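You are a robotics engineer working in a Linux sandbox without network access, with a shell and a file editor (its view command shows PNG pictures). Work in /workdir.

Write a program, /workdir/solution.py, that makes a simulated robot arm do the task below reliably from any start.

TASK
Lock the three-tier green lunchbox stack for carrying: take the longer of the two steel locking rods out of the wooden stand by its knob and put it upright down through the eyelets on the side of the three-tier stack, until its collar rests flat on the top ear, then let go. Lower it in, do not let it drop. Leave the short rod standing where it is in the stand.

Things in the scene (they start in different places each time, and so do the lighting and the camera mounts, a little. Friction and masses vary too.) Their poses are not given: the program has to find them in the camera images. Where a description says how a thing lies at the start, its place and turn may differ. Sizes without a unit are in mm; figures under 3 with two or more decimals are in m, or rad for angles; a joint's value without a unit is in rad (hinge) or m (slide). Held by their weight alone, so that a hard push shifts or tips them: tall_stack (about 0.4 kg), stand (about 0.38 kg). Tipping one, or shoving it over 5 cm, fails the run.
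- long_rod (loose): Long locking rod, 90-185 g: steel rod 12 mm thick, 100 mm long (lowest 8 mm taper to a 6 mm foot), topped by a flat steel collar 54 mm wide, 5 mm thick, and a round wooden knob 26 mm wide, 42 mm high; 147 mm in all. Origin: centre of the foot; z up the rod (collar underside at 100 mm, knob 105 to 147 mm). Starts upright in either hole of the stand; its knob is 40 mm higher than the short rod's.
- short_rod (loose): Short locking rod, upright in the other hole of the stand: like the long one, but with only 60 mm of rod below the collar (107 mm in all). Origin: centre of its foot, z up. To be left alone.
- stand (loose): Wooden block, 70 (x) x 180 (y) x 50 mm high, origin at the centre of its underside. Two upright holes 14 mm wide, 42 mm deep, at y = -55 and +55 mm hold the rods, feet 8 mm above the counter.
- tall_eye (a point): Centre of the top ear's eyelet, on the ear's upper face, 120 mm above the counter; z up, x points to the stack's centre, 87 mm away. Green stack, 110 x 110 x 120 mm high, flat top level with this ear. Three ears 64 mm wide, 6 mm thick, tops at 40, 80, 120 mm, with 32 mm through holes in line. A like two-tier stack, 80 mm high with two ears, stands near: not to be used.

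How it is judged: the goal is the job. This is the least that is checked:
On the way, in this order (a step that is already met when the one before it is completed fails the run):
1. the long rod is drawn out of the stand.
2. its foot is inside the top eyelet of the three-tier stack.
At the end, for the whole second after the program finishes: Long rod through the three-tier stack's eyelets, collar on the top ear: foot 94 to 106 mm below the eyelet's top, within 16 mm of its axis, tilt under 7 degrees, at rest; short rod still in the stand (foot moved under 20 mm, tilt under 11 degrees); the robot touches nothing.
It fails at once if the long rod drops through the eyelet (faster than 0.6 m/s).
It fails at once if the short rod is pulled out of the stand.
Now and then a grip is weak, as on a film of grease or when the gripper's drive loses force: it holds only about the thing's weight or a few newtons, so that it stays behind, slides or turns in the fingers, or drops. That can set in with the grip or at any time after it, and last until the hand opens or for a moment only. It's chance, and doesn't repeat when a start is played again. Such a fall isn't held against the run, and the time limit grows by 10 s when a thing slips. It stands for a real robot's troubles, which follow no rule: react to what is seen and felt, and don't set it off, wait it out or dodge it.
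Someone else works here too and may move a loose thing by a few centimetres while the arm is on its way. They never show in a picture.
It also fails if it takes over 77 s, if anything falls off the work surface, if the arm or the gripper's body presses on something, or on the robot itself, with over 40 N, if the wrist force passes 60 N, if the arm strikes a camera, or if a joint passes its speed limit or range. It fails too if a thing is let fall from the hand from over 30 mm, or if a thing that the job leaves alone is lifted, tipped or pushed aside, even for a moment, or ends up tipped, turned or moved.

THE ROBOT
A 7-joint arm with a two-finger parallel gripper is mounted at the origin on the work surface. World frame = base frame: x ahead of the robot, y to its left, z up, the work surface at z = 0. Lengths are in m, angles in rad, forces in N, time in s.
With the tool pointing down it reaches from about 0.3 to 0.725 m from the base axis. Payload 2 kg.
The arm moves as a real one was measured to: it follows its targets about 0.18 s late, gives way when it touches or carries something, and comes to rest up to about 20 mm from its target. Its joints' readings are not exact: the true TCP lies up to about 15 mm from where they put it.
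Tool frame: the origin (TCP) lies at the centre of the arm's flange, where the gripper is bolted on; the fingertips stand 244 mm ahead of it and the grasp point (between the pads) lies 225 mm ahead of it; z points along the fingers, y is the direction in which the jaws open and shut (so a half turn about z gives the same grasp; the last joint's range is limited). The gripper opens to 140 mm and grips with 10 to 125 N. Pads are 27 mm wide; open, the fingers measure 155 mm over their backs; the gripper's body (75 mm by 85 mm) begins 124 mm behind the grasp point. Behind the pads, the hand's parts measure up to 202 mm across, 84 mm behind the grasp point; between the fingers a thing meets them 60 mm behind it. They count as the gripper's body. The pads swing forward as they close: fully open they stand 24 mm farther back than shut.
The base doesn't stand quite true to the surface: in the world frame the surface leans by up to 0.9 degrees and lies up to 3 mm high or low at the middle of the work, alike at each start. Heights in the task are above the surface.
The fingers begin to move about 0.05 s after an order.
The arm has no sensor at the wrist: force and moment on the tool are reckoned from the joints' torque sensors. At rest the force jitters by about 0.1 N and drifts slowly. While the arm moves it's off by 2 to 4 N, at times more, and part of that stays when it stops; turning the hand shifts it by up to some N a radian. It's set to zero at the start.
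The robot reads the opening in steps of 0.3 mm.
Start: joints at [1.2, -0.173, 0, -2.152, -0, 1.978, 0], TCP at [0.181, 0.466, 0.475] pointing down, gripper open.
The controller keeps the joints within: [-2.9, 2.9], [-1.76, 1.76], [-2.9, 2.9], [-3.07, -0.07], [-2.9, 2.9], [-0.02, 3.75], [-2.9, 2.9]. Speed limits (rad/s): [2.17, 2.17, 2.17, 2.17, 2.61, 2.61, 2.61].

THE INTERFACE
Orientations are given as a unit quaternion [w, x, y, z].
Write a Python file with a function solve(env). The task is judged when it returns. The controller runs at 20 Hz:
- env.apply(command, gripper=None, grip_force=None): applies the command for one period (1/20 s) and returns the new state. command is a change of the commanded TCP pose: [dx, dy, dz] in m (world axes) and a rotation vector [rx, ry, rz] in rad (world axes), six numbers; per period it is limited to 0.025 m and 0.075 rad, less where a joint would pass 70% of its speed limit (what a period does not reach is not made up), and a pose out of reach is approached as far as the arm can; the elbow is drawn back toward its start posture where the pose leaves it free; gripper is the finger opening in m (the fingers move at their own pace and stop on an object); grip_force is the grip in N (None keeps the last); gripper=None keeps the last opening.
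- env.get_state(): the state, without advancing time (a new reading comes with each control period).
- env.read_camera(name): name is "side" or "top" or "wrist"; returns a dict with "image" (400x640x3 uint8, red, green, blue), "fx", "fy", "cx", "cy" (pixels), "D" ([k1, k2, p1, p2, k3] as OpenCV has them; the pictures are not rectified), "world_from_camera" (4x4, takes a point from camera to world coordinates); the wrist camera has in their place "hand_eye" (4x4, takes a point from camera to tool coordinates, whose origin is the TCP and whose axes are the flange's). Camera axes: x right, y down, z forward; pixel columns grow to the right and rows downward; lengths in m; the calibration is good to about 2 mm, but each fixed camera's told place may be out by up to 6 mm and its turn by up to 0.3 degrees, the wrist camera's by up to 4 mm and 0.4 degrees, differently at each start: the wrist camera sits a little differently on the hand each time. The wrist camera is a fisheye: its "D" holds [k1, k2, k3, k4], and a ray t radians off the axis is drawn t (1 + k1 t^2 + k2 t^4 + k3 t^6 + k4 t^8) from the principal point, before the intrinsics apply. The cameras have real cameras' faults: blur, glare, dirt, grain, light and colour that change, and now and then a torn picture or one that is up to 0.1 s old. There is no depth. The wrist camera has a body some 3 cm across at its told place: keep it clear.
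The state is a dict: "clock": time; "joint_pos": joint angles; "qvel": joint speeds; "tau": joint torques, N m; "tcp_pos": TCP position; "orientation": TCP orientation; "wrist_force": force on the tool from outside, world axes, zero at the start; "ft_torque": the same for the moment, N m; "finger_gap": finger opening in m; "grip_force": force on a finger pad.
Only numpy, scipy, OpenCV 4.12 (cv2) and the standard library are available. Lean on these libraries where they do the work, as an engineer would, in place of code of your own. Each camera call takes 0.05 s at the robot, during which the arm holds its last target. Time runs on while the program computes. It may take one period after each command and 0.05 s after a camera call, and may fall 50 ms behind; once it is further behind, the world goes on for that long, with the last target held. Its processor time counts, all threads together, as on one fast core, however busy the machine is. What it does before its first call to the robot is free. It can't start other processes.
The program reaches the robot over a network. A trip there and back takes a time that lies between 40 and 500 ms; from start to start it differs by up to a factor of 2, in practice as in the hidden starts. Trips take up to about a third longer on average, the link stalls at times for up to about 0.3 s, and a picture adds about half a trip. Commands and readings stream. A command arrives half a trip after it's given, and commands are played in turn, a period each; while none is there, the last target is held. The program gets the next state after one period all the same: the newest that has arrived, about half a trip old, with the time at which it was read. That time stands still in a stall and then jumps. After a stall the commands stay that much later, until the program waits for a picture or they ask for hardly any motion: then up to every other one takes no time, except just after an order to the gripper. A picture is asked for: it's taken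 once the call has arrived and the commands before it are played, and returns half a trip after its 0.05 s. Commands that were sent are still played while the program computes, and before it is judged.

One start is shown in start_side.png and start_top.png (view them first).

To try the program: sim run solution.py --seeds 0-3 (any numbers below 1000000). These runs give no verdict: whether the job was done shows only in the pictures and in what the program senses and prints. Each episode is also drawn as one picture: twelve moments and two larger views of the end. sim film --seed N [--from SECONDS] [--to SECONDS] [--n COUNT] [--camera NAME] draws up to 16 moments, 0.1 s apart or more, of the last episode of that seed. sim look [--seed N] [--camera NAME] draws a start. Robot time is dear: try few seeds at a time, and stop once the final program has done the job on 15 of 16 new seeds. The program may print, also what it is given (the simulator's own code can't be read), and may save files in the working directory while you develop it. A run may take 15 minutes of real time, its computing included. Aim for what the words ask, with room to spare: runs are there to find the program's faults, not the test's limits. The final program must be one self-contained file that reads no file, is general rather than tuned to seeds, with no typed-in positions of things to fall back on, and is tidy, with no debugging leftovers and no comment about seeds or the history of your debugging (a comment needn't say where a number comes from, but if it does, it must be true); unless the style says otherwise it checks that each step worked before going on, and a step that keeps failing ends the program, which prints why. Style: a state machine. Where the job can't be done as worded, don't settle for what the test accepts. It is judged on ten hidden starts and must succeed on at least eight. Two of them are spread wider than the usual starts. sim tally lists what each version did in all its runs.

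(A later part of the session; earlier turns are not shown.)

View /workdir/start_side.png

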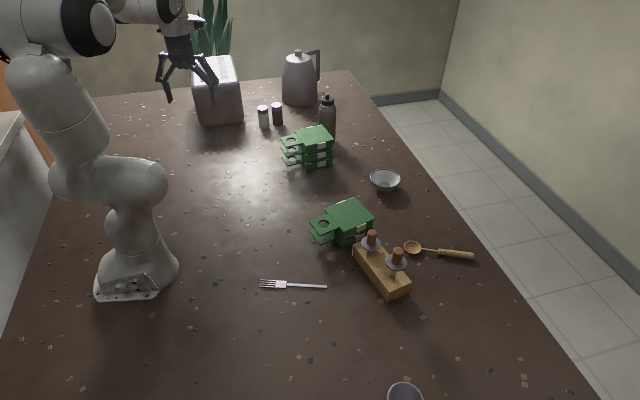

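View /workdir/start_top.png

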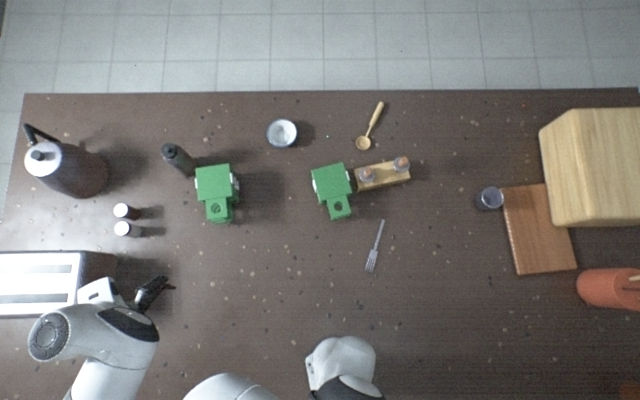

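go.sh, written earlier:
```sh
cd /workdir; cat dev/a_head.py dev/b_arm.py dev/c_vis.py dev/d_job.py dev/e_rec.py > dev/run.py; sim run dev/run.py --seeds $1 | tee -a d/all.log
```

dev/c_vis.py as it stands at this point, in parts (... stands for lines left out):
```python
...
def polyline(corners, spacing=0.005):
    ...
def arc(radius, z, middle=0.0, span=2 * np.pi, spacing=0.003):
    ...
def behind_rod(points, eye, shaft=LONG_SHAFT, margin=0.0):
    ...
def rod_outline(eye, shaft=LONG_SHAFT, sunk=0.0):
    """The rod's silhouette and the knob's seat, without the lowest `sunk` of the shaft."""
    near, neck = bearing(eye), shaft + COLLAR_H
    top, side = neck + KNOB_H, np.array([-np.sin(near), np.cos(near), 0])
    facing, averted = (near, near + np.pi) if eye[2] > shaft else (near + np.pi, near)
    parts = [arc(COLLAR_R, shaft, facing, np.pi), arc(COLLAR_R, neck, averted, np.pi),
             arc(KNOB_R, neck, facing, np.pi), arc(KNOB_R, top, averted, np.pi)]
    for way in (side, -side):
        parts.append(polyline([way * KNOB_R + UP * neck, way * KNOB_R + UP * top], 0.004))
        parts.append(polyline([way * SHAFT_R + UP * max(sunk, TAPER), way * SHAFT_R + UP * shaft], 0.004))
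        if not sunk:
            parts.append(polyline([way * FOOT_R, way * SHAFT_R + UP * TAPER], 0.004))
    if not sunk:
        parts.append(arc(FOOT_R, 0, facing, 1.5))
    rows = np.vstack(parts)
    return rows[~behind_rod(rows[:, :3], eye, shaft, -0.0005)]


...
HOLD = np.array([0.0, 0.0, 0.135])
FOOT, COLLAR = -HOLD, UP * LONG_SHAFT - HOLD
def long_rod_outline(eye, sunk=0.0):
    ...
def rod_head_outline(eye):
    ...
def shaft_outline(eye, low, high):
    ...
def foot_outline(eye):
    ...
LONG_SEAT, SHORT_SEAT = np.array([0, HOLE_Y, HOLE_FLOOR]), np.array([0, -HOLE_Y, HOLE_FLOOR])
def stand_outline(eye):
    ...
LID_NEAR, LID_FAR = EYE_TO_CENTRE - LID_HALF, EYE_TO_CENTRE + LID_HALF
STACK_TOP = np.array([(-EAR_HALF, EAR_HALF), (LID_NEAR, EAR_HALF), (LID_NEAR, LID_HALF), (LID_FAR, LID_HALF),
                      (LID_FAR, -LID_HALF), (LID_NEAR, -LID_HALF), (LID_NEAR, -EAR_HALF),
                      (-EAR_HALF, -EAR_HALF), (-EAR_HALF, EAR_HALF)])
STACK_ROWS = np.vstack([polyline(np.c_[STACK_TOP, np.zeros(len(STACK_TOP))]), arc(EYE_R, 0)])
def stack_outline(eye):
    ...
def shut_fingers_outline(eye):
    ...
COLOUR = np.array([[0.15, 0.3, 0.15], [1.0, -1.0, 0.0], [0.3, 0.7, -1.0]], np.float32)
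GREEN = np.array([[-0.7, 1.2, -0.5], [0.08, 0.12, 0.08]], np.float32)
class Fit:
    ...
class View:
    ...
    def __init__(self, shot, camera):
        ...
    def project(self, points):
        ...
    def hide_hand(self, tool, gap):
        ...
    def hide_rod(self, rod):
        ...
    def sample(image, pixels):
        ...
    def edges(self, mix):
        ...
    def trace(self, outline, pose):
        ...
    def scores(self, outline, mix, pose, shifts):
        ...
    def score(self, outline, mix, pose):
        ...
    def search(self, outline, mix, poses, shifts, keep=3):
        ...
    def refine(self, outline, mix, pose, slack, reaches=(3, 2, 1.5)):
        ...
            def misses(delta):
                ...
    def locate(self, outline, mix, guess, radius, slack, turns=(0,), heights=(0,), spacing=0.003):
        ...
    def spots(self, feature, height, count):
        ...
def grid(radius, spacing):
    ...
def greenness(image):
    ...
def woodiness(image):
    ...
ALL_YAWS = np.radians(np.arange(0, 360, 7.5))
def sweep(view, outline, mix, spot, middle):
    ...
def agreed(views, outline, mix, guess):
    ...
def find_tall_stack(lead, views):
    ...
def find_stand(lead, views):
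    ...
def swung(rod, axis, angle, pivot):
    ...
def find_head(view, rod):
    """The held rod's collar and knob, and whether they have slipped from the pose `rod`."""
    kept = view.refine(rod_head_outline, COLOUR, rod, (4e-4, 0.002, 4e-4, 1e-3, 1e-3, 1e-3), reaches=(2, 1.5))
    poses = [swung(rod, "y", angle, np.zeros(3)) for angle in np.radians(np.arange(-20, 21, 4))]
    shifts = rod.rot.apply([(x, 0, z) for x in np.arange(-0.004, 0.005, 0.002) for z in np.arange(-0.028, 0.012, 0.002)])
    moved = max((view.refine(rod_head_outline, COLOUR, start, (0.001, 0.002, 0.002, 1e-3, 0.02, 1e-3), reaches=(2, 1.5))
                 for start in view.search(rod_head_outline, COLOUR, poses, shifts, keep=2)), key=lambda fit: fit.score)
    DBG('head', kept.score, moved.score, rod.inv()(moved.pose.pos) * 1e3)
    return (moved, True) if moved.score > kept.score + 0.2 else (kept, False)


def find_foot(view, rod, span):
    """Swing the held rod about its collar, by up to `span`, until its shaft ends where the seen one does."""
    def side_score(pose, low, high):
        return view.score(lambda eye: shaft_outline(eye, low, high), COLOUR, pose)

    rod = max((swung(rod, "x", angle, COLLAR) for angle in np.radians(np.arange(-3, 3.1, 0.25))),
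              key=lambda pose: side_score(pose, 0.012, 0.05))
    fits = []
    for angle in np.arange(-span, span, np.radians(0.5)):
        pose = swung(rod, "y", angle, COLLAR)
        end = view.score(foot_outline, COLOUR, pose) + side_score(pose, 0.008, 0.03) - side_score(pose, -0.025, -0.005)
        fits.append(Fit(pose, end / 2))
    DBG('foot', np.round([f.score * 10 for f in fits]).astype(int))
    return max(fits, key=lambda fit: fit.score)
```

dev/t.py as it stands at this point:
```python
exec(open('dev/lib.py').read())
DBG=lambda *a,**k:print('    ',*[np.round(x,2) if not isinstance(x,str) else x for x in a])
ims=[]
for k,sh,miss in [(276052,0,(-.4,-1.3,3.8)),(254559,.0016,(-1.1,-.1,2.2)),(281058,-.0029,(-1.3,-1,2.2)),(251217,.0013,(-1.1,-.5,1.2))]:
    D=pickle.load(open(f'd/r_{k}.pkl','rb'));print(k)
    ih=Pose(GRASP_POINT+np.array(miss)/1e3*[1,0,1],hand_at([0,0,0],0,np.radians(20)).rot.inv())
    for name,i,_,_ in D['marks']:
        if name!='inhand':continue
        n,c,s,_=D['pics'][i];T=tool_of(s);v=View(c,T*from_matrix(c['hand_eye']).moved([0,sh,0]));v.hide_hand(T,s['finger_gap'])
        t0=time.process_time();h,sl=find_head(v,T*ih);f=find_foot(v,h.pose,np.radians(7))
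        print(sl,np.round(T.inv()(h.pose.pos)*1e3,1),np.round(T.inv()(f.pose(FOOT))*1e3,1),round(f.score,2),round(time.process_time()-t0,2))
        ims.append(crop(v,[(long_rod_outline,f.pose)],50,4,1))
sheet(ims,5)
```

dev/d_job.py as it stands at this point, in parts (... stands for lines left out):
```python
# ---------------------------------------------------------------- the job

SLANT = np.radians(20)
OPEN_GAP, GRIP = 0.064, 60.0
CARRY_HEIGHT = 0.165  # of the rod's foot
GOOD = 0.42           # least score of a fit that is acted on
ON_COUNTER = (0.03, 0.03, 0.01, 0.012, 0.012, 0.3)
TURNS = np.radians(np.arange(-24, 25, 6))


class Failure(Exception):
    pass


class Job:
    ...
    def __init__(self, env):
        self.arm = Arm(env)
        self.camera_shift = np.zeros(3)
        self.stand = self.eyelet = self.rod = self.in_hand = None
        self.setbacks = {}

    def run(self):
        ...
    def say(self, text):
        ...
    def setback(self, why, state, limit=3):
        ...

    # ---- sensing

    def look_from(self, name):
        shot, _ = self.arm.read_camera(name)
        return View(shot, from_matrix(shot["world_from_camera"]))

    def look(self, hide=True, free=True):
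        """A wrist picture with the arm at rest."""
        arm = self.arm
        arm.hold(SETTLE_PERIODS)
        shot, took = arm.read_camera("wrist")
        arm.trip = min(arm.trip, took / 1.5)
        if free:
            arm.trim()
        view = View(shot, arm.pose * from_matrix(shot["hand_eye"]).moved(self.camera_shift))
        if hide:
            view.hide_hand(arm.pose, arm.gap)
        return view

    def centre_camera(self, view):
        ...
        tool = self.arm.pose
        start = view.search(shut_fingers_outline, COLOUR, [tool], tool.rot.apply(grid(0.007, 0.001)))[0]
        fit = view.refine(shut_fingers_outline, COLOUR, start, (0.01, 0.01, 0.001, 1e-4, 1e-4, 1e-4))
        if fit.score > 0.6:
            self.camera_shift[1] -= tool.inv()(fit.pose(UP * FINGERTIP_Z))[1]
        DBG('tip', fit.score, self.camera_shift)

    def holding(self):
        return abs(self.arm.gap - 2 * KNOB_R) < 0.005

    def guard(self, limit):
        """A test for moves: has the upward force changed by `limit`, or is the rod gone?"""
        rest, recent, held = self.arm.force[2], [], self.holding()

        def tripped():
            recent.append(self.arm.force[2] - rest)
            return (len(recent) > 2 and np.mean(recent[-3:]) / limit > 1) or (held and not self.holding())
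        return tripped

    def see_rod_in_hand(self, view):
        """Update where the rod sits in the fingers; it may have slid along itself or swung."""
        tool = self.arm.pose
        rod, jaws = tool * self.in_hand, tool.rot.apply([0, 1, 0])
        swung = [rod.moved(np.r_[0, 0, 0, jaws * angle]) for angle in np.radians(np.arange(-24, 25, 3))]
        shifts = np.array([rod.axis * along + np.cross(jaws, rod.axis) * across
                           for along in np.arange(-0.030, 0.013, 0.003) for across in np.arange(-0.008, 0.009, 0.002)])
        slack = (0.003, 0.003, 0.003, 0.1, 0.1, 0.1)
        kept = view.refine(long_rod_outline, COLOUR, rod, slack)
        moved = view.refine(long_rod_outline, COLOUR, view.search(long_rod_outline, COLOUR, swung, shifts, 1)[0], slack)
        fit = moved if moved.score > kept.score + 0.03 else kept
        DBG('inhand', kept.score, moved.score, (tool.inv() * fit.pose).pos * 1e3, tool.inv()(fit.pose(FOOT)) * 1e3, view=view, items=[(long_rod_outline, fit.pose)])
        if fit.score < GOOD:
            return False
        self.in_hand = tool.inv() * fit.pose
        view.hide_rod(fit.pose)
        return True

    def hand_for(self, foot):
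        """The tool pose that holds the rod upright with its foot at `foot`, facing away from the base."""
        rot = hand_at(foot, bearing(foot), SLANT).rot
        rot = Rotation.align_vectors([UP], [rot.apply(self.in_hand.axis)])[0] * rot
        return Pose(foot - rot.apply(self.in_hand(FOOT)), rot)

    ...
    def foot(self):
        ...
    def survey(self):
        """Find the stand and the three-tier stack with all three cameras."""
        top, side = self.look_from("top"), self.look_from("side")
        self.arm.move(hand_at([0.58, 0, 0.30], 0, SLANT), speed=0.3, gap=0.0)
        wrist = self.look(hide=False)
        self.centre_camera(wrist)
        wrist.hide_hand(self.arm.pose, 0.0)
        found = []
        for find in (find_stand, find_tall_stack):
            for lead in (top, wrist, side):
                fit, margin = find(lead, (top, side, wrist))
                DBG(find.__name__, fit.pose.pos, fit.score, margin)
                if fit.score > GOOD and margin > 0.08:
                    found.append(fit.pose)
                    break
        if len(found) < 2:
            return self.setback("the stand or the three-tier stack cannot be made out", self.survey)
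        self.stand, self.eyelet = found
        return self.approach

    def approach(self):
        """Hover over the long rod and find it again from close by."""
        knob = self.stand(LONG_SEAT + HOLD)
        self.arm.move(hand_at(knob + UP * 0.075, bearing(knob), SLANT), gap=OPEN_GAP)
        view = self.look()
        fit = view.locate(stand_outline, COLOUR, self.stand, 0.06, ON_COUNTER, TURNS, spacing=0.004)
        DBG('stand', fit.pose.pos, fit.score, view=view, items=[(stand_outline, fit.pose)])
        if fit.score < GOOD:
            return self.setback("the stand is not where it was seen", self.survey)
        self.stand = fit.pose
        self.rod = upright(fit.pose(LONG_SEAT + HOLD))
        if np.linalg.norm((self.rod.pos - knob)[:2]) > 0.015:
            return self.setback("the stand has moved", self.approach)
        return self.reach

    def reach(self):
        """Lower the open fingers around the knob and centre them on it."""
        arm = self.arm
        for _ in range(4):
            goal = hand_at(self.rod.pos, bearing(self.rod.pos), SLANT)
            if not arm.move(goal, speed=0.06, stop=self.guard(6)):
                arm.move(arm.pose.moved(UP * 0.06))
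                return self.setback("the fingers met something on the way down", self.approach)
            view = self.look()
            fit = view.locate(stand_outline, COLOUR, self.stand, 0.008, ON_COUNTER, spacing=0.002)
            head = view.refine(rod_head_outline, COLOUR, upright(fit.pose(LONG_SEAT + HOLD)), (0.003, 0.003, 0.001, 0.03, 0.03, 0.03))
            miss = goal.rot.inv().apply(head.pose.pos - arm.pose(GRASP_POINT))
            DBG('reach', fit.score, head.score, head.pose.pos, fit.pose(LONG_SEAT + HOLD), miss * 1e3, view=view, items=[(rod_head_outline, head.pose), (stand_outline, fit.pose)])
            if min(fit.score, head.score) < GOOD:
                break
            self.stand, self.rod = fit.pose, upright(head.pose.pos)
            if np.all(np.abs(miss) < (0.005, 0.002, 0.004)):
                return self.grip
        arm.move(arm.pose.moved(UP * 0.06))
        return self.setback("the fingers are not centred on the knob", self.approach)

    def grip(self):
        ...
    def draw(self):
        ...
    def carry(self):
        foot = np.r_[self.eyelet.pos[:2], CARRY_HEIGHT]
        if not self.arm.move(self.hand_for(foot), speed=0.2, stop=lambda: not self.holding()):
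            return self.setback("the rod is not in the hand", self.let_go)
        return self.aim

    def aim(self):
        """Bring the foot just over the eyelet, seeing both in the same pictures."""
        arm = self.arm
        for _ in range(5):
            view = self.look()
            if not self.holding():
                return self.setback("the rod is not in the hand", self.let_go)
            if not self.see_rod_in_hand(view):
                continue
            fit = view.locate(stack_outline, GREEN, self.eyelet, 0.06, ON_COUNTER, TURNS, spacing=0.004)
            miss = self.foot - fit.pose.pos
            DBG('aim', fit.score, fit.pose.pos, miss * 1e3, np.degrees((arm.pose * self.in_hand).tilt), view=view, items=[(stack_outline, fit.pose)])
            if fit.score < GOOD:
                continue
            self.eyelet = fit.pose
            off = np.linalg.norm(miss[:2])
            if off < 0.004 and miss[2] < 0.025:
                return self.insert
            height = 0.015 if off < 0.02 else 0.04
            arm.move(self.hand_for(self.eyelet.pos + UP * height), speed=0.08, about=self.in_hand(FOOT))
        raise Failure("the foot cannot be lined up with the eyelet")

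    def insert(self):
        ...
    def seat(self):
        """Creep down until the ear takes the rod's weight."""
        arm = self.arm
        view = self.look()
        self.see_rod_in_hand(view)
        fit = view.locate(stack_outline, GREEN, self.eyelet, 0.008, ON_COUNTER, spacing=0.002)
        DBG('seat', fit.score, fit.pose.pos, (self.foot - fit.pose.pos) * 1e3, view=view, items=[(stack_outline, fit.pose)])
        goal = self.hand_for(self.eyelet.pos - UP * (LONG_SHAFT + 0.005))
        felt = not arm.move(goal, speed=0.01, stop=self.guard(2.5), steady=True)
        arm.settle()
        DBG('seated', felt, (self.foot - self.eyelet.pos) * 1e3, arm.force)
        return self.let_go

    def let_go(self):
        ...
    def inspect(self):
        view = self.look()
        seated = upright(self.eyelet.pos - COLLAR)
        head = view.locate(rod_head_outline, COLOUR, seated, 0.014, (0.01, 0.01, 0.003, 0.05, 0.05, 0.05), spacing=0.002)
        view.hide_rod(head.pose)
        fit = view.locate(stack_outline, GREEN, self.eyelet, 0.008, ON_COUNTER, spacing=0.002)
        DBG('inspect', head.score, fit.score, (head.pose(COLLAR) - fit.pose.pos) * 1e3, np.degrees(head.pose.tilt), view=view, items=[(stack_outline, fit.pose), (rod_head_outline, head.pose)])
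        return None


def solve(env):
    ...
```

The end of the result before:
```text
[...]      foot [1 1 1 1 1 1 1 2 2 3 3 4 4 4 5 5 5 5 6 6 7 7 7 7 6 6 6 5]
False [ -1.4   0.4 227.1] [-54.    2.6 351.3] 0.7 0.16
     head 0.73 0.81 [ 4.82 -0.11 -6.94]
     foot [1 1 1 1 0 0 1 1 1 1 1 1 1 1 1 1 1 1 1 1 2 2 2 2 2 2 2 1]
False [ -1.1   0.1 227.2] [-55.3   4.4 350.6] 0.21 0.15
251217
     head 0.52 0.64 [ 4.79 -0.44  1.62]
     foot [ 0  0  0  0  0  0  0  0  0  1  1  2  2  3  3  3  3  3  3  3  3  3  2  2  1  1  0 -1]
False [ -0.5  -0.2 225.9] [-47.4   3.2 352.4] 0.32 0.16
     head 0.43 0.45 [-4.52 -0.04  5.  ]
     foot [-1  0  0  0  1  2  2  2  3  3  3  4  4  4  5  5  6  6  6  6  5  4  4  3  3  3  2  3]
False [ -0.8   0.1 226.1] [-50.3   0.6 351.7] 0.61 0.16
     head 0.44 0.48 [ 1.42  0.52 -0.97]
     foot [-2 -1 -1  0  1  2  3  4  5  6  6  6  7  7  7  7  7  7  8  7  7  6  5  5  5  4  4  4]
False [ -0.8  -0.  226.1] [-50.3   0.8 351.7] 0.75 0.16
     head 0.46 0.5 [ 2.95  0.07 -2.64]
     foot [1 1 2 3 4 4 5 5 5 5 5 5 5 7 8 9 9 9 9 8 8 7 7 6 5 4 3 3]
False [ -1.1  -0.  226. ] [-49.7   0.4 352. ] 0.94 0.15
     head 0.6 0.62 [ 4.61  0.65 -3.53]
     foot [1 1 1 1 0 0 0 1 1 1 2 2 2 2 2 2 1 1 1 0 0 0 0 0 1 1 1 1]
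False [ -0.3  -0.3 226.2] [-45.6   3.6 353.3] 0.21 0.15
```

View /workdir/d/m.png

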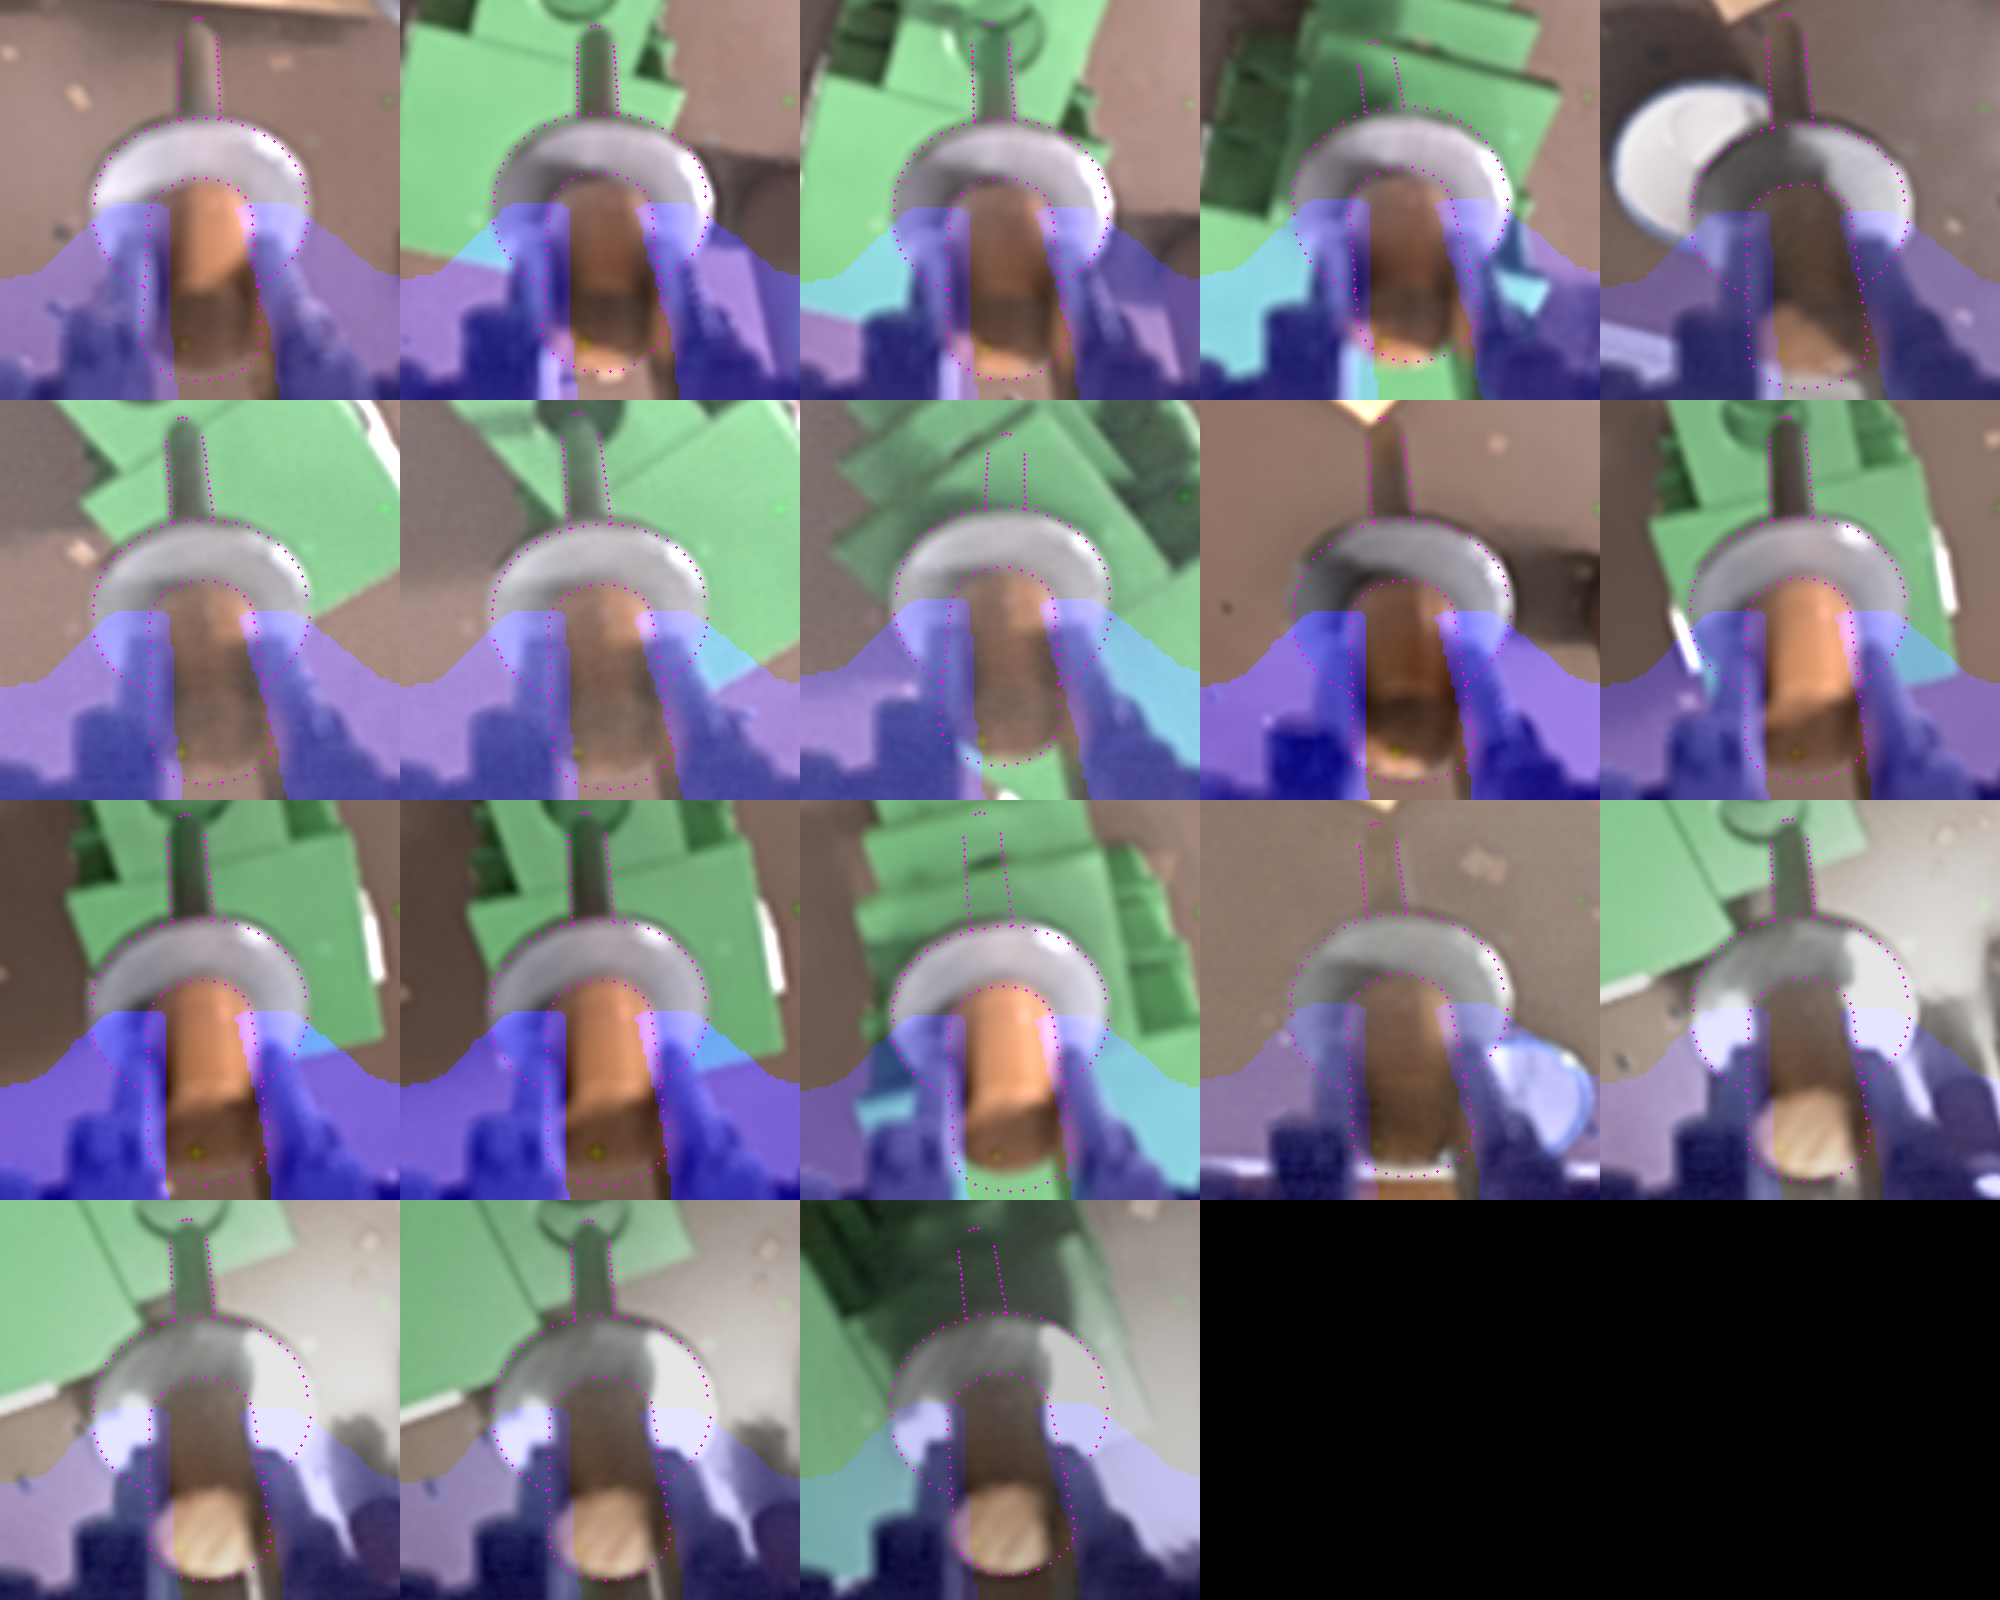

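```bash
cd /workdir; python3 - <<'E'
s=open('dev/c_vis.py').read()
s=s.replace('''    parts = [arc(COLLAR_R, shaft, facing, np.pi), arc(COLLAR_R, neck, averted, np.pi),
''','''    parts = [arc(COLLAR_R, neck), arc(COLLAR_R, shaft, facing, np.pi, 0.008),
''')
s=s.replace('''    facing, averted = (near, near + np.pi) if eye[2] > shaft else (near + np.pi, near)
''','''    facing, averted = (near, near + np.pi) if eye[2] > shaft else (near + np.pi, near)
''')
open('dev/c_vis.py','w').write(s)
E
cat > dev/t.py <<'E'
exec(open('dev/lib.py').read())
L=[]
DBG=lambda *a,**k:L.append(a)
ims=[]
for k,sh,miss in [(276052,0,(-.4,-1.3,3.8)),(254559,.0016,(-1.1,-.1,2.2)),(281058,-.0029,(-1.3,-1,2.2)),(251217,.0013,(-1.1,-.5,1.2))]:
    D=pickle.load(open(f'd/r_{k}.pkl','rb'));print(k)
    for name,i,_,_ in D['marks']:
        n,c,s,_=D['pics'][i];T=tool_of(s);v=View(c,T*from_matrix(c['hand_eye']).moved([0,sh,0]));v.hide_hand(T,s['finger_gap'])
        if name=='reach':
            rod=upright(T(GRASP_POINT+np.array(miss)/1e3),bearing(T.pos));h=v.locate(rod_head_outline,COLOUR,rod,.008,(.003,.003,.001,.03,.03,.03),spacing=.002)
            ih=T.inv()*upright(h.pose.pos,bearing(T.pos));print('reach',ih.pos*1e3,h.score,ih(FOOT)*1e3)
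        if name!='inhand':continue
        h,sl=find_head(v,T*ih);f=find_foot(v,h.pose,np.radians(7))
        print(sl,np.round(L[-2][1:3],2),np.round(T.inv()(h.pose.pos)*1e3,1),np.round(T.inv()(f.pose(FOOT))*1e3,1),round(f.score,2),end=' | ')
        for dz,sw in ((5,0),(10,0),(20,0),(0,8),(0,-14),(10,10)):
            g,sl=find_head(v,swung(f.pose,'y',np.radians(sw),np.zeros(3))*upright([0,0,dz/1e3]));sc=L[-1][1:3];g=find_foot(v,g.pose,np.radians(20))
            print(int(sl),'%.2f/%.2f'%sc,np.round(f.pose.rot.inv().apply(g.pose(FOOT)-f.pose(FOOT))*1e3)[[0,2]].astype(int),end=' ')
        print()
        ims.append(crop(v,[(long_rod_outline,f.pose)],50,4,1))
sheet(ims,5)
E
python3 dev/t.py
```

```text
276052
reach [ -0.7475  -1.3908 228.7621] 0.7389928020117283 [-46.9338  -1.5168 355.6156]
False [0.74 0.74] [ -1.1  -0.4 228.7] [-48.9  -2.7 354.9] 0.99 | 0 0.57/0.71 [-3  5] 1 0.41/0.72 [ 0 -2] 1 0.15/0.72 [ 0 -2] 0 0.67/0.72 [-1  1] 1 0.35/0.73 [ 0 -2] 0 0.55/0.70 [-5 10] 
False [0.68 0.72] [ -1.1  -0.5 228.7] [-46.5  -1.9 355.9] 0.98 | 0 0.68/0.67 [-2  5] 1 0.28/0.66 [ 2 -3] 1 0.15/0.66 [ 2 -3] 0 0.55/0.61 [-1  1] 1 0.33/0.62 [ 3 -6] 1 0.41/0.67 [-1  4] 
False [0.68 0.68] [ -0.9  -0.5 228.6] [-48.7   0.7 354.9] 0.56 | 0 0.52/0.70 [34 11] 1 0.18/0.70 [1 0] 1 0.11/0.70 [1 0] 0 0.60/0.70 [-4  1] 1 0.29/0.69 [-3  8] 1 0.46/0.71 [-4  0] 
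False [0.73 0.73] [ -0.9  -0.1 228.6] [-38.8   5.  358. ] 0.24 | 0 0.68/0.71 [26  8] 1 0.49/0.73 [27  5] 1 0.10/0.73 [27  5] 0 0.52/0.70 [-50  12] 1 0.34/0.71 [ 0 -1] 0 0.55/0.73 [ 1 11] 
254559
reach [  1.7063  -3.3775 227.8018] 0.7059924154701186 [-43.4472  -3.6087 355.0264]
reach [ -2.8144  -0.0818 225.435 ] 0.7196726790274972 [-49.6097  -0.0608 352.0652]
False [0.69 0.7 ] [ -2.7   0.8 225.3] [-53.6   2.6 350.4] 0.67 | 0 0.55/0.71 [-2  5] 1 0.13/0.69 [0 3] 1 0.01/0.69 [0 3] 0 0.62/0.69 [-1  1] 1 0.27/0.70 [-1  2] 1 0.29/0.70 [-1  4] 
False [0.65 0.67] [ -2.8   0.3 225.4] [-52.9   2.9 350.8] 1.0 | 0 0.54/0.68 [-2  5] 1 0.25/0.68 [ 1 -1] 1 0.19/0.68 [ 1 -1] 0 0.58/0.69 [-1  1] 1 0.23/0.68 [ 2 -2] 1 0.35/0.68 [ 1 -2] 
False [0.7  0.71] [ -2.8   0.3 225.4] [-54.5   3.4 350.1] 0.49 | 0 0.54/0.69 [-2  5] 1 0.21/0.69 [41  8] 1 0.12/0.69 [41  8] 0 0.60/0.69 [-15   1] 1 0.26/0.68 [41  9] 1 0.34/0.67 [39 11] 
False [0.78 0.76] [ -2.7   0.4 225.5] [-42.   -4.8 354.5] 0.21 | 0 0.75/0.78 [26  8] 0 0.59/0.78 [23 13] 1 0.13/0.78 [25  9] 1 0.55/0.78 [26  7] 1 0.47/0.77 [26  8] 0 0.61/0.77 [-43  18] 
281058
reach [  5.1401  -3.0146 229.4942] 0.7977448808472478 [-39.6576  -3.1388 356.8447]
reach [ -2.3031  -0.971  226.3718] 0.7862183390806294 [-49.0863  -1.0813 353.0064]
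False [0.61 0.65] [ -2.6  -1.  226.3] [-51.9   3.2 351.9] 0.56 | 1 0.39/0.60 [ 5 -3] 1 0.07/0.65 [-1  3] 1 0.08/0.65 [-1  3] 0 0.62/0.61 [0 1] 1 0.17/0.64 [ 0 -1] 1 0.22/0.61 [ 1 -2] 
False [0.78 0.78] [ -3.1   0.5 226.5] [-52.3   2.5 352.1] 0.67 | 0 0.59/0.78 [-2  5] 1 0.21/0.78 [-13   4] 1 0.10/0.78 [-13   4] 0 0.68/0.78 [-12   0] 1 0.36/0.77 [-13   3] 1 0.43/0.76 [-11   0] 
False [0.69 0.71] [ -2.8  -0.1 226.5] [-52.8   2.9 351.8] 0.72 | 0 0.57/0.71 [-3  4] 1 0.14/0.72 [-1  2] 1 0.10/0.72 [-1  2] 0 0.58/0.71 [-1  0] 1 0.19/0.70 [1 0] 1 0.28/0.72 [ 0 -1] 
False [0.7  0.71] [ -2.8   0.4 226.4] [-53.6   2.9 351.4] 0.68 | 0 0.54/0.73 [-3  4] 1 0.14/0.71 [0 2] 1 0.10/0.71 [0 2] 0 0.60/0.73 [-1  0] 1 0.26/0.70 [-1  3] 1 0.27/0.70 [ 1 -1] 
False [0.84 0.86] [ -2.9   0.3 226.6] [-54.6   4.5 351.2] 0.21 | 1 0.58/0.85 [24 -1] 1 0.15/0.85 [40  8] 1 0.10/0.85 [40  8] 0 0.78/0.85 [-22   2] 1 0.33/0.86 [38  6] 1 0.25/0.87 [38  4] 
251217
reach [ -5.2293  -0.4662 226.9452] 0.7176417752241627 [-51.6777  -0.1219 353.7026]
reach [ -2.5851  -0.2344 224.5887] 0.7264310498038323 [-48.8062  -0.0299 351.4294]
False [0.62 0.63] [ -2.8  -1.1 224.6] [-51.5   4.3 350.4] 0.33 | 0 0.55/0.64 [-2  5] 1 0.14/0.59 [ 3 -4] 1 0.03/0.59 [ 3 -4] 0 0.54/0.62 [1 1] 1 0.28/0.58 [38  6] 1 0.36/0.57 [39  5] 
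False [0.53 0.53] [ -2.1  -0.3 224.2] [-50.    0.8 350.4] 0.62 | 0 0.41/0.54 [-2  5] 1 0.08/0.54 [ 0 -1] 1 0.03/0.54 [ 0 -1] 0 0.42/0.54 [-1  1] 1 0.23/0.54 [ 1 -2] 1 0.25/0.54 [ 1 -1] 
False [0.54 0.55] [ -2.   -0.4 224.2] [-49.9   1.1 350.4] 0.75 | 0 0.37/0.56 [-3  5] 1 0.14/0.56 [ 0 -1] 1 0.03/0.56 [ 0 -1] 0 0.48/0.56 [-1  0] 1 0.30/0.57 [0 0] 1 0.28/0.57 [ 0 -1] 
False [0.6  0.61] [ -2.1  -0.4 224.3] [-49.9   0.7 350.5] 0.95 | 1 0.40/0.61 [ 2 -3] 1 0.12/0.61 [ 0 -1] 1 0.08/0.61 [ 0 -1] 0 0.49/0.61 [0 1] 1 0.28/0.60 [ 1 -2] 1 0.31/0.61 [ 0 -1] 
False [0.63 0.63] [ -2.2  -0.5 224.3] [-45.9   4.  351.9] 0.21 | 0 0.55/0.62 [30 10] 1 0.20/0.64 [33  5] 1 0.02/0.64 [33  5] 0 0.52/0.63 [-14   1] 1 0.27/0.64 [31  4] 1 0.33/0.64 [31  5]
```

```bash
cd /workdir; python3 - <<'E'
import re
s=open('dev/c_vis.py').read()
s=s.replace("kept.score + 0.2 else","kept.score + 0.12 else")
s=s.replace("fits.append(Fit(pose, end / 2))","fits.append(Fit(pose, end / 2 - 0.2 * (angle / span) ** 2))")
s=s.replace("    DBG('foot', np.round([f.score * 10 for f in fits]).astype(int))\n","")
s=s.replace("    DBG('head', kept.score, moved.score, rod.inv()(moved.pose.pos) * 1e3)\n","")
open('dev/c_vis.py','w').write(s)
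s=open('dev/d_job.py').read()
a=s.index('    def see_rod_in_hand');b=s.index('    def hand_for')
s=s[:a]+'''    def see_rod_in_hand(self, view, measure_foot=True):
        """Update where the rod sits in the fingers; it may have slid along itself or swung."""
        tool = self.arm.pose
        head, slipped = find_head(view, tool * self.in_hand)
        if head.score < GOOD:
            DBG('nohead', head.score, view=view, items=[(long_rod_outline, head.pose)])
            return False
        rod, fs = head.pose, -1.0
        if slipped:
            self.say("the rod has slipped in the fingers")
        if measure_foot:
            foot = find_foot(view, rod, np.radians(20 if slipped else 10))
            fs = foot.score
            if foot.score > 0.6:
                rod = foot.pose
        self.in_hand = tool.inv() * rod
        DBG('inhand', head.score, fs, self.in_hand.pos * 1e3, self.in_hand(FOOT) * 1e3, self.arm.state['grip_force'], view=view, items=[(long_rod_outline, rod)])
        view.hide_rod(rod)
        return True

'''+s[b:]
a=s.index('    def look(self');b=s.index('    def holding')
s=s[:a]+'''    def look(self):
        """A wrist picture with the arm at rest."""
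        arm = self.arm
        arm.hold(SETTLE_PERIODS)
        shot, took = arm.read_camera("wrist")
        arm.trip = min(arm.trip, took / 1.5)
        arm.trim()
        view = View(shot, arm.pose * from_matrix(shot["hand_eye"]))
        if arm.gap < 0.002:
            self.centre_camera(view)
        view.camera = view.camera.moved(arm.pose.rot.apply([0, self.camera_shift, 0]))
        view.hide_hand(arm.pose, arm.gap)
        return view

    def centre_camera(self, view):
        """Find how far the wrist camera sits to one side of its told place, from the shut fingers."""
        tool = self.arm.pose
        start = view.search(shut_fingers_outline, COLOUR, [tool], tool.rot.apply(grid(0.007, 0.001)))[0]
        fit = view.refine(shut_fingers_outline, COLOUR, start, (0.01, 0.01, 0.001, 1e-4, 1e-4, 1e-4))
        if fit.score > self.camera_score:
            self.camera_shift, self.camera_score = -tool.inv()(fit.pose(UP * FINGERTIP_Z))[1], fit.score
        DBG('tip', fit.score, self.camera_shift * 1e3)

'''+s[b:]
s=s.replace("self.camera_shift = np.zeros(3)","self.camera_shift, self.camera_score = 0.0, 0.55")
s=s.replace('''        wrist = self.look(hide=False)
        self.centre_camera(wrist)
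        wrist.hide_hand(self.arm.pose, 0.0)
''','''        wrist = self.look()
''')
s=s.replace("bearing(knob), SLANT), gap=OPEN_GAP)","bearing(knob), SLANT), gap=0.0)")
s=s.replace('''        arm = self.arm
        for _ in range(4):
            goal''','''        arm = self.arm
        arm.hold(3, OPEN_GAP)
        for _ in range(4):
            goal''')
s=s.replace("self.rod = upright(fit.pose(LONG_SEAT + HOLD))","self.rod = upright(fit.pose(LONG_SEAT + HOLD), bearing(knob))")
s=s.replace("upright(head.pose.pos)\n","upright(head.pose.pos, bearing(head.pose.pos))\n")
s=s.replace("self.stand, 0.008, ON_COUNTER","self.stand, 0.008, SEEN_BEFORE").replace("self.eyelet, 0.008, ON_COUNTER","self.eyelet, 0.008, SEEN_BEFORE")
s=s.replace("TURNS = np","SEEN_BEFORE = (0.03, 0.03, 0.0005, 0.003, 0.003, 0.1)\nTURNS = np")
s=s.replace("foot = np.r_[self.eyelet.pos[:2], CARRY_HEIGHT]","foot = np.r_[self.eyelet([0.015, 0, 0])[:2], CARRY_HEIGHT]")
s=s.replace("        for _ in range(5):\n            view = self.look()","        slack = ON_COUNTER\n        for _ in range(6):\n            view = self.look()")
s=s.replace("if not self.see_rod_in_hand(view):\n                continue","if not self.see_rod_in_hand(view):\n                continue")
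s=s.replace("self.eyelet, 0.06, ON_COUNTER, TURNS, spacing=0.004)\n            miss","self.eyelet, 0.06, slack, TURNS, spacing=0.004)\n            miss")
s=s.replace("            self.eyelet = fit.pose\n            off","            self.eyelet, slack = fit.pose, SEEN_BEFORE\n            off")
s=s.replace("height = 0.015 if off < 0.02 else 0.04","height = 0.018")
s=s.replace("miss[2] < 0.025","miss[2] < 0.03")
s=s.replace("        self.see_rod_in_hand(view)\n        fit","        self.see_rod_in_hand(view, measure_foot=False)\n        fit")
s=s.replace("goal = self.hand_for(self.eyelet.pos - UP * (LONG_SHAFT + 0.005))","goal = arm.wanted.moved(UP * (self.eyelet.pos[2] - LONG_SHAFT - 0.007 - self.foot[2]))\n        rest = arm.force")
s=s.replace("speed=0.01, stop=self.guard(2.5)","speed=0.012, stop=self.guard(3.5)").replace("* 1e3, arm.force)\n        return self.let_go","* 1e3, arm.force - rest, (arm.pose.pos - arm.wanted.pos) * 1e3)\n        return self.let_go")
s=s.replace("        view = self.look()\n        seated","        view = self.look()\n        seated")
s=s.replace("np.degrees(head.pose.tilt), view=view, items=[(stack_outline, fit.pose), (rod_head_outline, head.pose)])\n","np.degrees(head.pose.tilt), view=view, items=[(stack_outline, fit.pose), (rod_head_outline, head.pose)])\n        if head.score < GOOD:\n            self.arm.move(hand_at([0.58, 0, 0.30], 0, SLANT)); self.look(); self.look_from('side'); self.look_from('top')\n")
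open('dev/d_job.py','w').write(s)
E
bash dev/go.sh 0-7 | grep -v "drawn"
```

```text
seed 0: ran (31.27 s, 2.53 s of it while the program computed)
  peaks (forces smoothed over 0.04 s; joint_speed as a share of its limit): {'wrist_N': 2.49, 'joint_speed': 0.29}
  printed:
      0.0 s  survey
             tip 0.666 0.448
             find_stand [ 0.6774  0.174  -0.    ] 0.655 0.442
             find_tall_stack [ 0.4358 -0.1025  0.12  ] 0.756 0.288
      3.9 s  approach
             tip 0.685 0.716
             stand [0.6774 0.1625 0.0005] 0.748
      6.6 s  reach
             reach 0.64 0.713 [0.6513 0.1151 0.1424] [0.6517 0.1155 0.1428] [ 1.9 -2.   1.8]
             reach 0.65 0.718 [0.6519 0.1156 0.1416] [0.6514 0.1156 0.1423] [0.2 0.2 2.7]
     10.5 s  grip
             grip 0.023 58.756 [ 1.6 -2.1  1.5]
     11.9 s  draw
             inhand 0.64 0.466 [ -0.1  -1.1 227.5] [-46.6  -0.8 354.3] 58.641
     15.0 s  carry
     16.7 s  aim
             inhand 0.659 0.871 [ -0.5  -1.3 227.3] [-45.9   0.8 354.4] 58.665
             aim 0.802 [ 0.4302 -0.113   0.1242] [15.3  3.3 36.7] 0.759
             inhand 0.67 0.672 [ -0.4  -1.5 227. ] [-44.7   1.2 354.5] 58.651
             aim 0.758 [ 0.4306 -0.112   0.1243] [ 4.1 -0.7 17.7] 0.625
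             inhand 0.656 0.617 [  0.1  -1.3 226.9] [-45.3   0.9 354. ] 58.661
             aim 0.766 [ 0.4302 -0.1123  0.1244] [ 1.4 -0.4 18.6] 0.28
     20.8 s  insert
     23.8 s  seat
             inhand 0.748 -1.0 [  0.1  -1.  227.2] [-45.3   1.1 354.3] 58.65
             seat 0.163 [ 0.4297 -0.1072  0.1245] [ -2.7  -2.7 -87. ]
             seated False [   1.1    1.7 -100.5] [1.4 0.  0.9] [0.6 0.  5.7]
     27.4 s  let_go
     28.7 s  inspect
             inspect 0.882 0.791 [ 0.5 -3.3 -1.3] 2.763
    log 261429
seed 1: ran (30.67 s, 2.83 s of it while the program computed)
  peaks (forces smoothed over 0.04 s; joint_speed as a share of its limit): {'wrist_N': 2.54, 'joint_speed': 0.29}
  printed:
      0.0 s  survey
             tip 0.842 -2.678
             find_stand [ 0.6273  0.1975 -0.    ] 0.701 0.499
             find_tall_stack [ 0.5465 -0.0972  0.12  ] 0.821 0.229
      3.9 s  approach
             tip 0.781 -2.678
             stand [0.639  0.178  0.0037] 0.762
      7.3 s  the stand has moved
      7.3 s  approach
             tip 0.776 -2.678
             stand [0.6378 0.1783 0.0031] 0.765
      8.8 s  reach
             reach 0.778 0.81 [0.6303 0.2424 0.1406] [0.6291 0.2419 0.1422] [ 2.2 -1.5  1.9]
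     11.4 s  grip
             grip 0.023 58.761 [-2.9 -0.   1.2]
     12.7 s  draw
             inhand 0.56 0.854 [  3.1  -1.3 227.4] [-47.3   3.1 352.6] 58.63
     15.8 s  carry
     17.8 s  aim
             inhand 0.516 0.899 [  2.9  -0.3 227.4] [-47.5   2.9 352.6] 58.601
             aim 0.882 [ 0.5518 -0.117   0.1216] [ 7.1 25.3 38.5] 0.563
             inhand 0.555 0.582 [  2.8  -0.2 227.2] [-47.6   3.1 352.4] 58.59
             aim 0.866 [ 0.5521 -0.116   0.1216] [-1.4 -0.8 17.9] 0.032
     20.4 s  insert
     23.4 s  seat
             inhand 0.567 -1.0 [  2.3   0.1 227.4] [-48.1   3.3 352.6] 58.636
             seat 0.446 [ 0.5518 -0.1126  0.1215] [ -0.3  -3.6 -87.6]
             seated False [  2.5  -0.7 -99.6] [-0.2 -1.   2.4] [-0.1  0.   6.6]
     26.9 s  let_go
     28.2 s  inspect
             inspect 0.853 0.787 [ 3.4 -4.1 -2.2] 2.823
    log 244145
seed 2: ran (33.77 s, 2.17 s of it while the program computed)
  peaks (forces smoothed over 0.04 s; joint_speed as a share of its limit): {'wrist_N': 2.79, 'joint_speed': 0.29}
  printed:
      0.0 s  survey
             tip 0.823 0.826
             find_stand [ 0.5701 -0.3097  0.0001] 0.679 0.342
             find_tall_stack [0.3705 0.3191 0.12  ] 0.718 0.171
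      4.4 s  approach
             tip 0.745 0.826
             stand [ 0.5601 -0.3202  0.0067] 0.821
      7.5 s  reach
             reach 0.806 0.814 [ 0.6019 -0.2706  0.1441] [ 0.5999 -0.2701  0.1464] [ 2.8 -3.2  2.6]
             reach 0.796 0.807 [ 0.6017 -0.271   0.144 ] [ 0.5998 -0.2705  0.1462] [-1.1  0.9  3.3]
     11.7 s  grip
             grip 0.023 58.753 [-2.8 -2.2  1.2]
     13.2 s  draw
             inhand 0.76 0.735 [ -0.8  -1.5 228.7] [-51.    5.4 353.8] 58.525
     16.4 s  carry
     19.8 s  aim
             inhand 0.517 0.886 [ -0.6  -0.2 228.2] [-49.8   5.5 353.8] 58.447
             aim 0.863 [0.3699 0.3136 0.1209] [15.  -1.7 40.2] 0.352
             inhand 0.529 0.834 [ -0.7  -0.5 228.1] [-49.8   5.8 353.6] 58.435
             aim 0.811 [0.3706 0.3137 0.1206] [-0.  -0.9 16.5] 0.409
     22.6 s  insert
     25.6 s  seat
             inhand 0.535 -1.0 [ -0.5  -0.5 227.9] [-49.6   5.8 353.5] 58.432
             seat 0.467 [0.3685 0.3165 0.1205] [  1.7  -4.3 -85. ]
             seated False [   2.3    0.6 -100.7] [-0.5  1.   3.1] [0.4 0.1 5.5]
     29.7 s  let_go
     31.0 s  inspect
             inspect 0.818 0.76 [ 4.1 -1.5 -4. ] 0.122
    log 255628
seed 3: ran (21.29 s, 1.45 s of it while the program computed)
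  peaks (forces smoothed over 0.04 s; joint_speed as a share of its limit): {'wrist_N': 2.24, 'joint_speed': 0.29}; upsets: ['tall_stack was moved 25 mm at 18.2 s']
  printed:
      0.0 s  survey
             tip 0.818 -0.312
             find_stand [0.4513 0.3187 0.0001] 0.656 0.411
             find_tall_stack [ 0.4575 -0.0963  0.12  ] 0.8 0.379
      4.1 s  approach
             tip 0.753 -0.312
             stand [ 0.4543  0.3145 -0.0004] 0.779
      7.3 s  reach
             reach 0.749 0.68 [0.4596 0.2601 0.1427] [0.4605 0.2607 0.1424] [-2.1 -3.1 -8.2]
             reach 0.754 0.701 [0.4586 0.2597 0.1432] [0.4596 0.2606 0.1423] [-1.5 -1.3  0.7]
     11.4 s  grip
             grip 0.025 19.436 [-0.5  0.  -2.5]
     12.8 s  draw
     14.1 s  the rod did not come out of the stand
     14.1 s  let_go
     15.4 s  inspect
             inspect 0.228 0.628 [-10.2  16.9  -0.3] 0.44
    log 268668
seed 4: ran (32.95 s, 2.29 s of it while the program computed)
  peaks (forces smoothed over 0.04 s; joint_speed as a share of its limit): {'wrist_N': 2.59, 'joint_speed': 0.29}
  printed:
      0.0 s  survey
             tip 0.852 -0.386
             find_stand [ 0.5958 -0.1697 -0.    ] 0.69 0.428
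             find_tall_stack [0.4813 0.2424 0.12  ] 0.708 0.207
      4.3 s  approach
             tip 0.598 -0.386
             stand [ 0.5977 -0.18    0.0011] 0.832
      7.3 s  reach
             reach 0.79 0.74 [ 0.5961 -0.2324  0.1421] [ 0.5956 -0.2323  0.1437] [-6.5 -2.3  2.8]
             reach 0.788 0.734 [ 0.5963 -0.2325  0.1424] [ 0.5956 -0.2322  0.1435] [-2.3  0.7  1.5]
     11.5 s  grip
             grip 0.023 58.845 [ 1.8  4.9 -0.2]
     12.9 s  draw
             inhand 0.684 0.796 [ -1.2  -0.7 227.2] [-52.3  -0.2 352.1] 58.688
     16.2 s  carry
     18.8 s  aim
             inhand 0.729 0.859 [ -2.   -1.9 226.8] [-49.7   2.7 353. ] 58.694
             aim 0.863 [0.4905 0.2373 0.1153] [ 4.2 -6.7 40.1] 2.322
             inhand 0.747 0.771 [ -0.9  -1.5 226.8] [-50.8   2.5 352.2] 58.739
             aim 0.821 [0.49   0.2386 0.1154] [ 2.  -0.7 18.8] 1.184
     21.7 s  insert
     24.8 s  seat
             inhand 0.724 -1.0 [ -1.3  -1.2 226.8] [-51.2   2.7 352.2] 58.61
             seat 0.459 [0.4888 0.2408 0.1155] [  2.3  -1.1 -83.9]
             seated False [  5.4   3.2 -97.9] [-2.4 -2.3  3.7] [0.2 0.2 8. ]
     28.9 s  let_go
     30.2 s  inspect
             inspect 0.847 0.79 [ 6.6  0.1 -0.4] 1.644
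    log 245237
seed 5: ran (30.27 s, 2.15 s of it while the program computed)
  peaks (forces smoothed over 0.04 s; joint_speed as a share of its limit): {'wrist_N': 3.09, 'joint_speed': 0.29}
  printed:
      0.0 s  survey
             tip 0.642 0.72
             find_stand [ 0.5445 -0.0032  0.    ] 0.664 0.387
             find_tall_stack [ 0.5398 -0.2401  0.12  ] 0.743 0.341
      4.4 s  approach
             tip 0.668 0.962
             stand [ 0.5435 -0.013   0.0017] 0.743
      7.2 s  reach
             reach 0.671 0.625 [0.5661 0.0449 0.1422] [0.5663 0.0451 0.1418] [-1.2 -1.7  3. ]
      9.9 s  grip
             grip 0.023 58.744 [ 1.2 -1.7  1.1]
     11.3 s  draw
             inhand 0.489 0.785 [ -1.4  -1.1 228.2] [-49.1   1.9 354.4] 58.592
     14.7 s  carry
     16.3 s  aim
             inhand 0.631 0.94 [ -1.5  -0.5 228.1] [-49.2   1.9 354.4] 58.624
             aim 0.852 [ 0.5366 -0.2498  0.1186] [20.1  5.7 42.1] 0.185
             inhand 0.596 0.482 [ -1.6  -0.2 228. ] [-49.3   2.1 354.2] 58.621
             aim 0.834 [ 0.5372 -0.2479  0.1189] [-3.5  0.2 16.8] 0.609
     19.3 s  insert
     22.2 s  seat
             inhand 0.633 -1.0 [ -1.4  -0.1 228.1] [-49.    2.2 354.4] 58.59
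             seat 0.307 [ 0.5374 -0.2448  0.1188] [ -1.8  -2.9 -86.5]
             seated False [  3.2  -1.6 -96. ] [-1.1  0.7  4.4] [-0.   0.2  9.8]
     26.1 s  let_go
     27.5 s  inspect
             inspect 0.805 0.808 [ 3.8 -5.2 -0.9] 1.775
    log 254003
seed 6: ran (29.0 s, 2.27 s of it while the program computed)
  peaks (forces smoothed over 0.04 s; joint_speed as a share of its limit): {'wrist_N': 2.95, 'joint_speed': 0.29}
  printed:
      0.0 s  survey
             tip 0.387 0.0
             find_stand [0.5364 0.0706 0.0001] 0.678 0.408
             find_tall_stack [ 0.3769 -0.2159  0.12  ] 0.707 0.326
      3.9 s  approach
             tip 0.162 0.0
             stand [0.5358 0.0642 0.0042] 0.671
      6.3 s  reach
             reach 0.629 0.553 [0.5567 0.0166 0.1464] [0.5561 0.0163 0.1471] [-2.9 -3.5  0.3]
             reach 0.63 0.574 [0.5565 0.0163 0.1469] [0.5559 0.0161 0.1471] [-2.2  0.5  0.6]
     10.1 s  grip
             grip 0.023 58.617 [-0.5 -2.9  1.6]
     11.4 s  draw
             inhand 0.507 0.446 [ -2.8  -1.3 226. ] [-49.5  -1.1 352.6] 58.566
     14.5 s  carry
     16.1 s  aim
             inhand 0.494 0.544 [ -2.7  -0.8 225.9] [-49.5  -0.7 352.6] 58.593
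             aim 0.624 [ 0.3729 -0.2188  0.1256] [15.8  2.2 34.5] 0.614
             inhand 0.502 0.198 [ -2.7  -0.8 225.9] [-49.5  -0.6 352.6] 58.568
             aim 0.527 [ 0.3742 -0.2165  0.1255] [ 1.2 -1.  17.9] 0.164
     18.6 s  insert
     21.6 s  seat
             inhand 0.566 -1.0 [ -2.4  -0.9 226. ] [-49.2  -0.7 352.7] 58.572
             seat 0.182 [ 0.3733 -0.2161  0.1255] [  0.6   2.4 -85.9]
             seated False [  5.4  -0.1 -97.8] [ 0.1 -0.2  4.4] [ 0.8 -0.1  8. ]
     25.2 s  let_go
     26.5 s  inspect
             inspect 0.647 0.584 [ 4.9 -1.9  0.2] 3.21
    log 281195
seed 7: ran (35.61 s, 2.48 s of it while the program computed)
  peaks (forces smoothed over 0.04 s; joint_speed as a share of its limit): {'wrist_N': 2.85, 'joint_speed': 0.29}
  printed:
      0.0 s  survey
             tip 0.599 -1.194
             find_stand [0.4775 0.2782 0.    ] 0.677 0.419
             find_tall_stack [ 0.5931 -0.2656  0.12  ] 0.766 0.387
      4.4 s  approach
             tip 0.359 -1.194
             stand [0.484  0.2734 0.0041] 0.797
      7.9 s  reach
             reach 0.743 0.677 [0.4873 0.3341 0.1442] [0.4872 0.3339 0.1443] [-6.  -1.3  1.6]
             reach 0.736 0.654 [0.4865 0.334  0.1443] [0.4869 0.334  0.1441] [-3.4 -1.7  1.3]
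     12.1 s  grip
             grip 0.023 58.646 [-0.2 -1.9  1.5]
     13.5 s  draw
             inhand 0.614 0.444 [ -3.   -0.5 226.4] [-49.8  -0.6 353.1] 58.602
     16.8 s  carry
     20.1 s  aim
             inhand 0.766 1.011 [ -2.5  -0.3 226.9] [-52.5   2.  352.2] 58.57
             aim 0.828 [ 0.5902 -0.2752  0.1226] [20.4  0.9 38.5] 1.409
             inhand 0.694 0.799 [ -3.4   0.1 226.8] [-51.3   1.8 353.1] 58.603
             aim 0.768 [ 0.5911 -0.2734  0.1227] [-6.6  2.4 17.6] 0.569
             inhand 0.749 0.767 [ -2.6   0.2 227.1] [-52.7   1.9 352.4] 58.538
             aim 0.776 [ 0.5905 -0.2748  0.1229] [-0.1  2.  17.5] 0.783
     24.8 s  insert
     27.8 s  seat
             inhand 0.801 -1.0 [ -2.4  -0.2 227.3] [-52.4   1.5 352.7] 58.572
             seat 0.285 [ 0.5902 -0.2708  0.123 ] [ -1.   -3.7 -88.9]
             seated False [  2.2  -0.9 -97. ] [-0.1 -1.1  3.5] [-0.3  0.3  9. ]
     31.5 s  let_go
     32.9 s  inspect
             inspect 0.892 0.781 [ 5.1 -6.3 -4.4] 2.372
    log 240774
8 run
```

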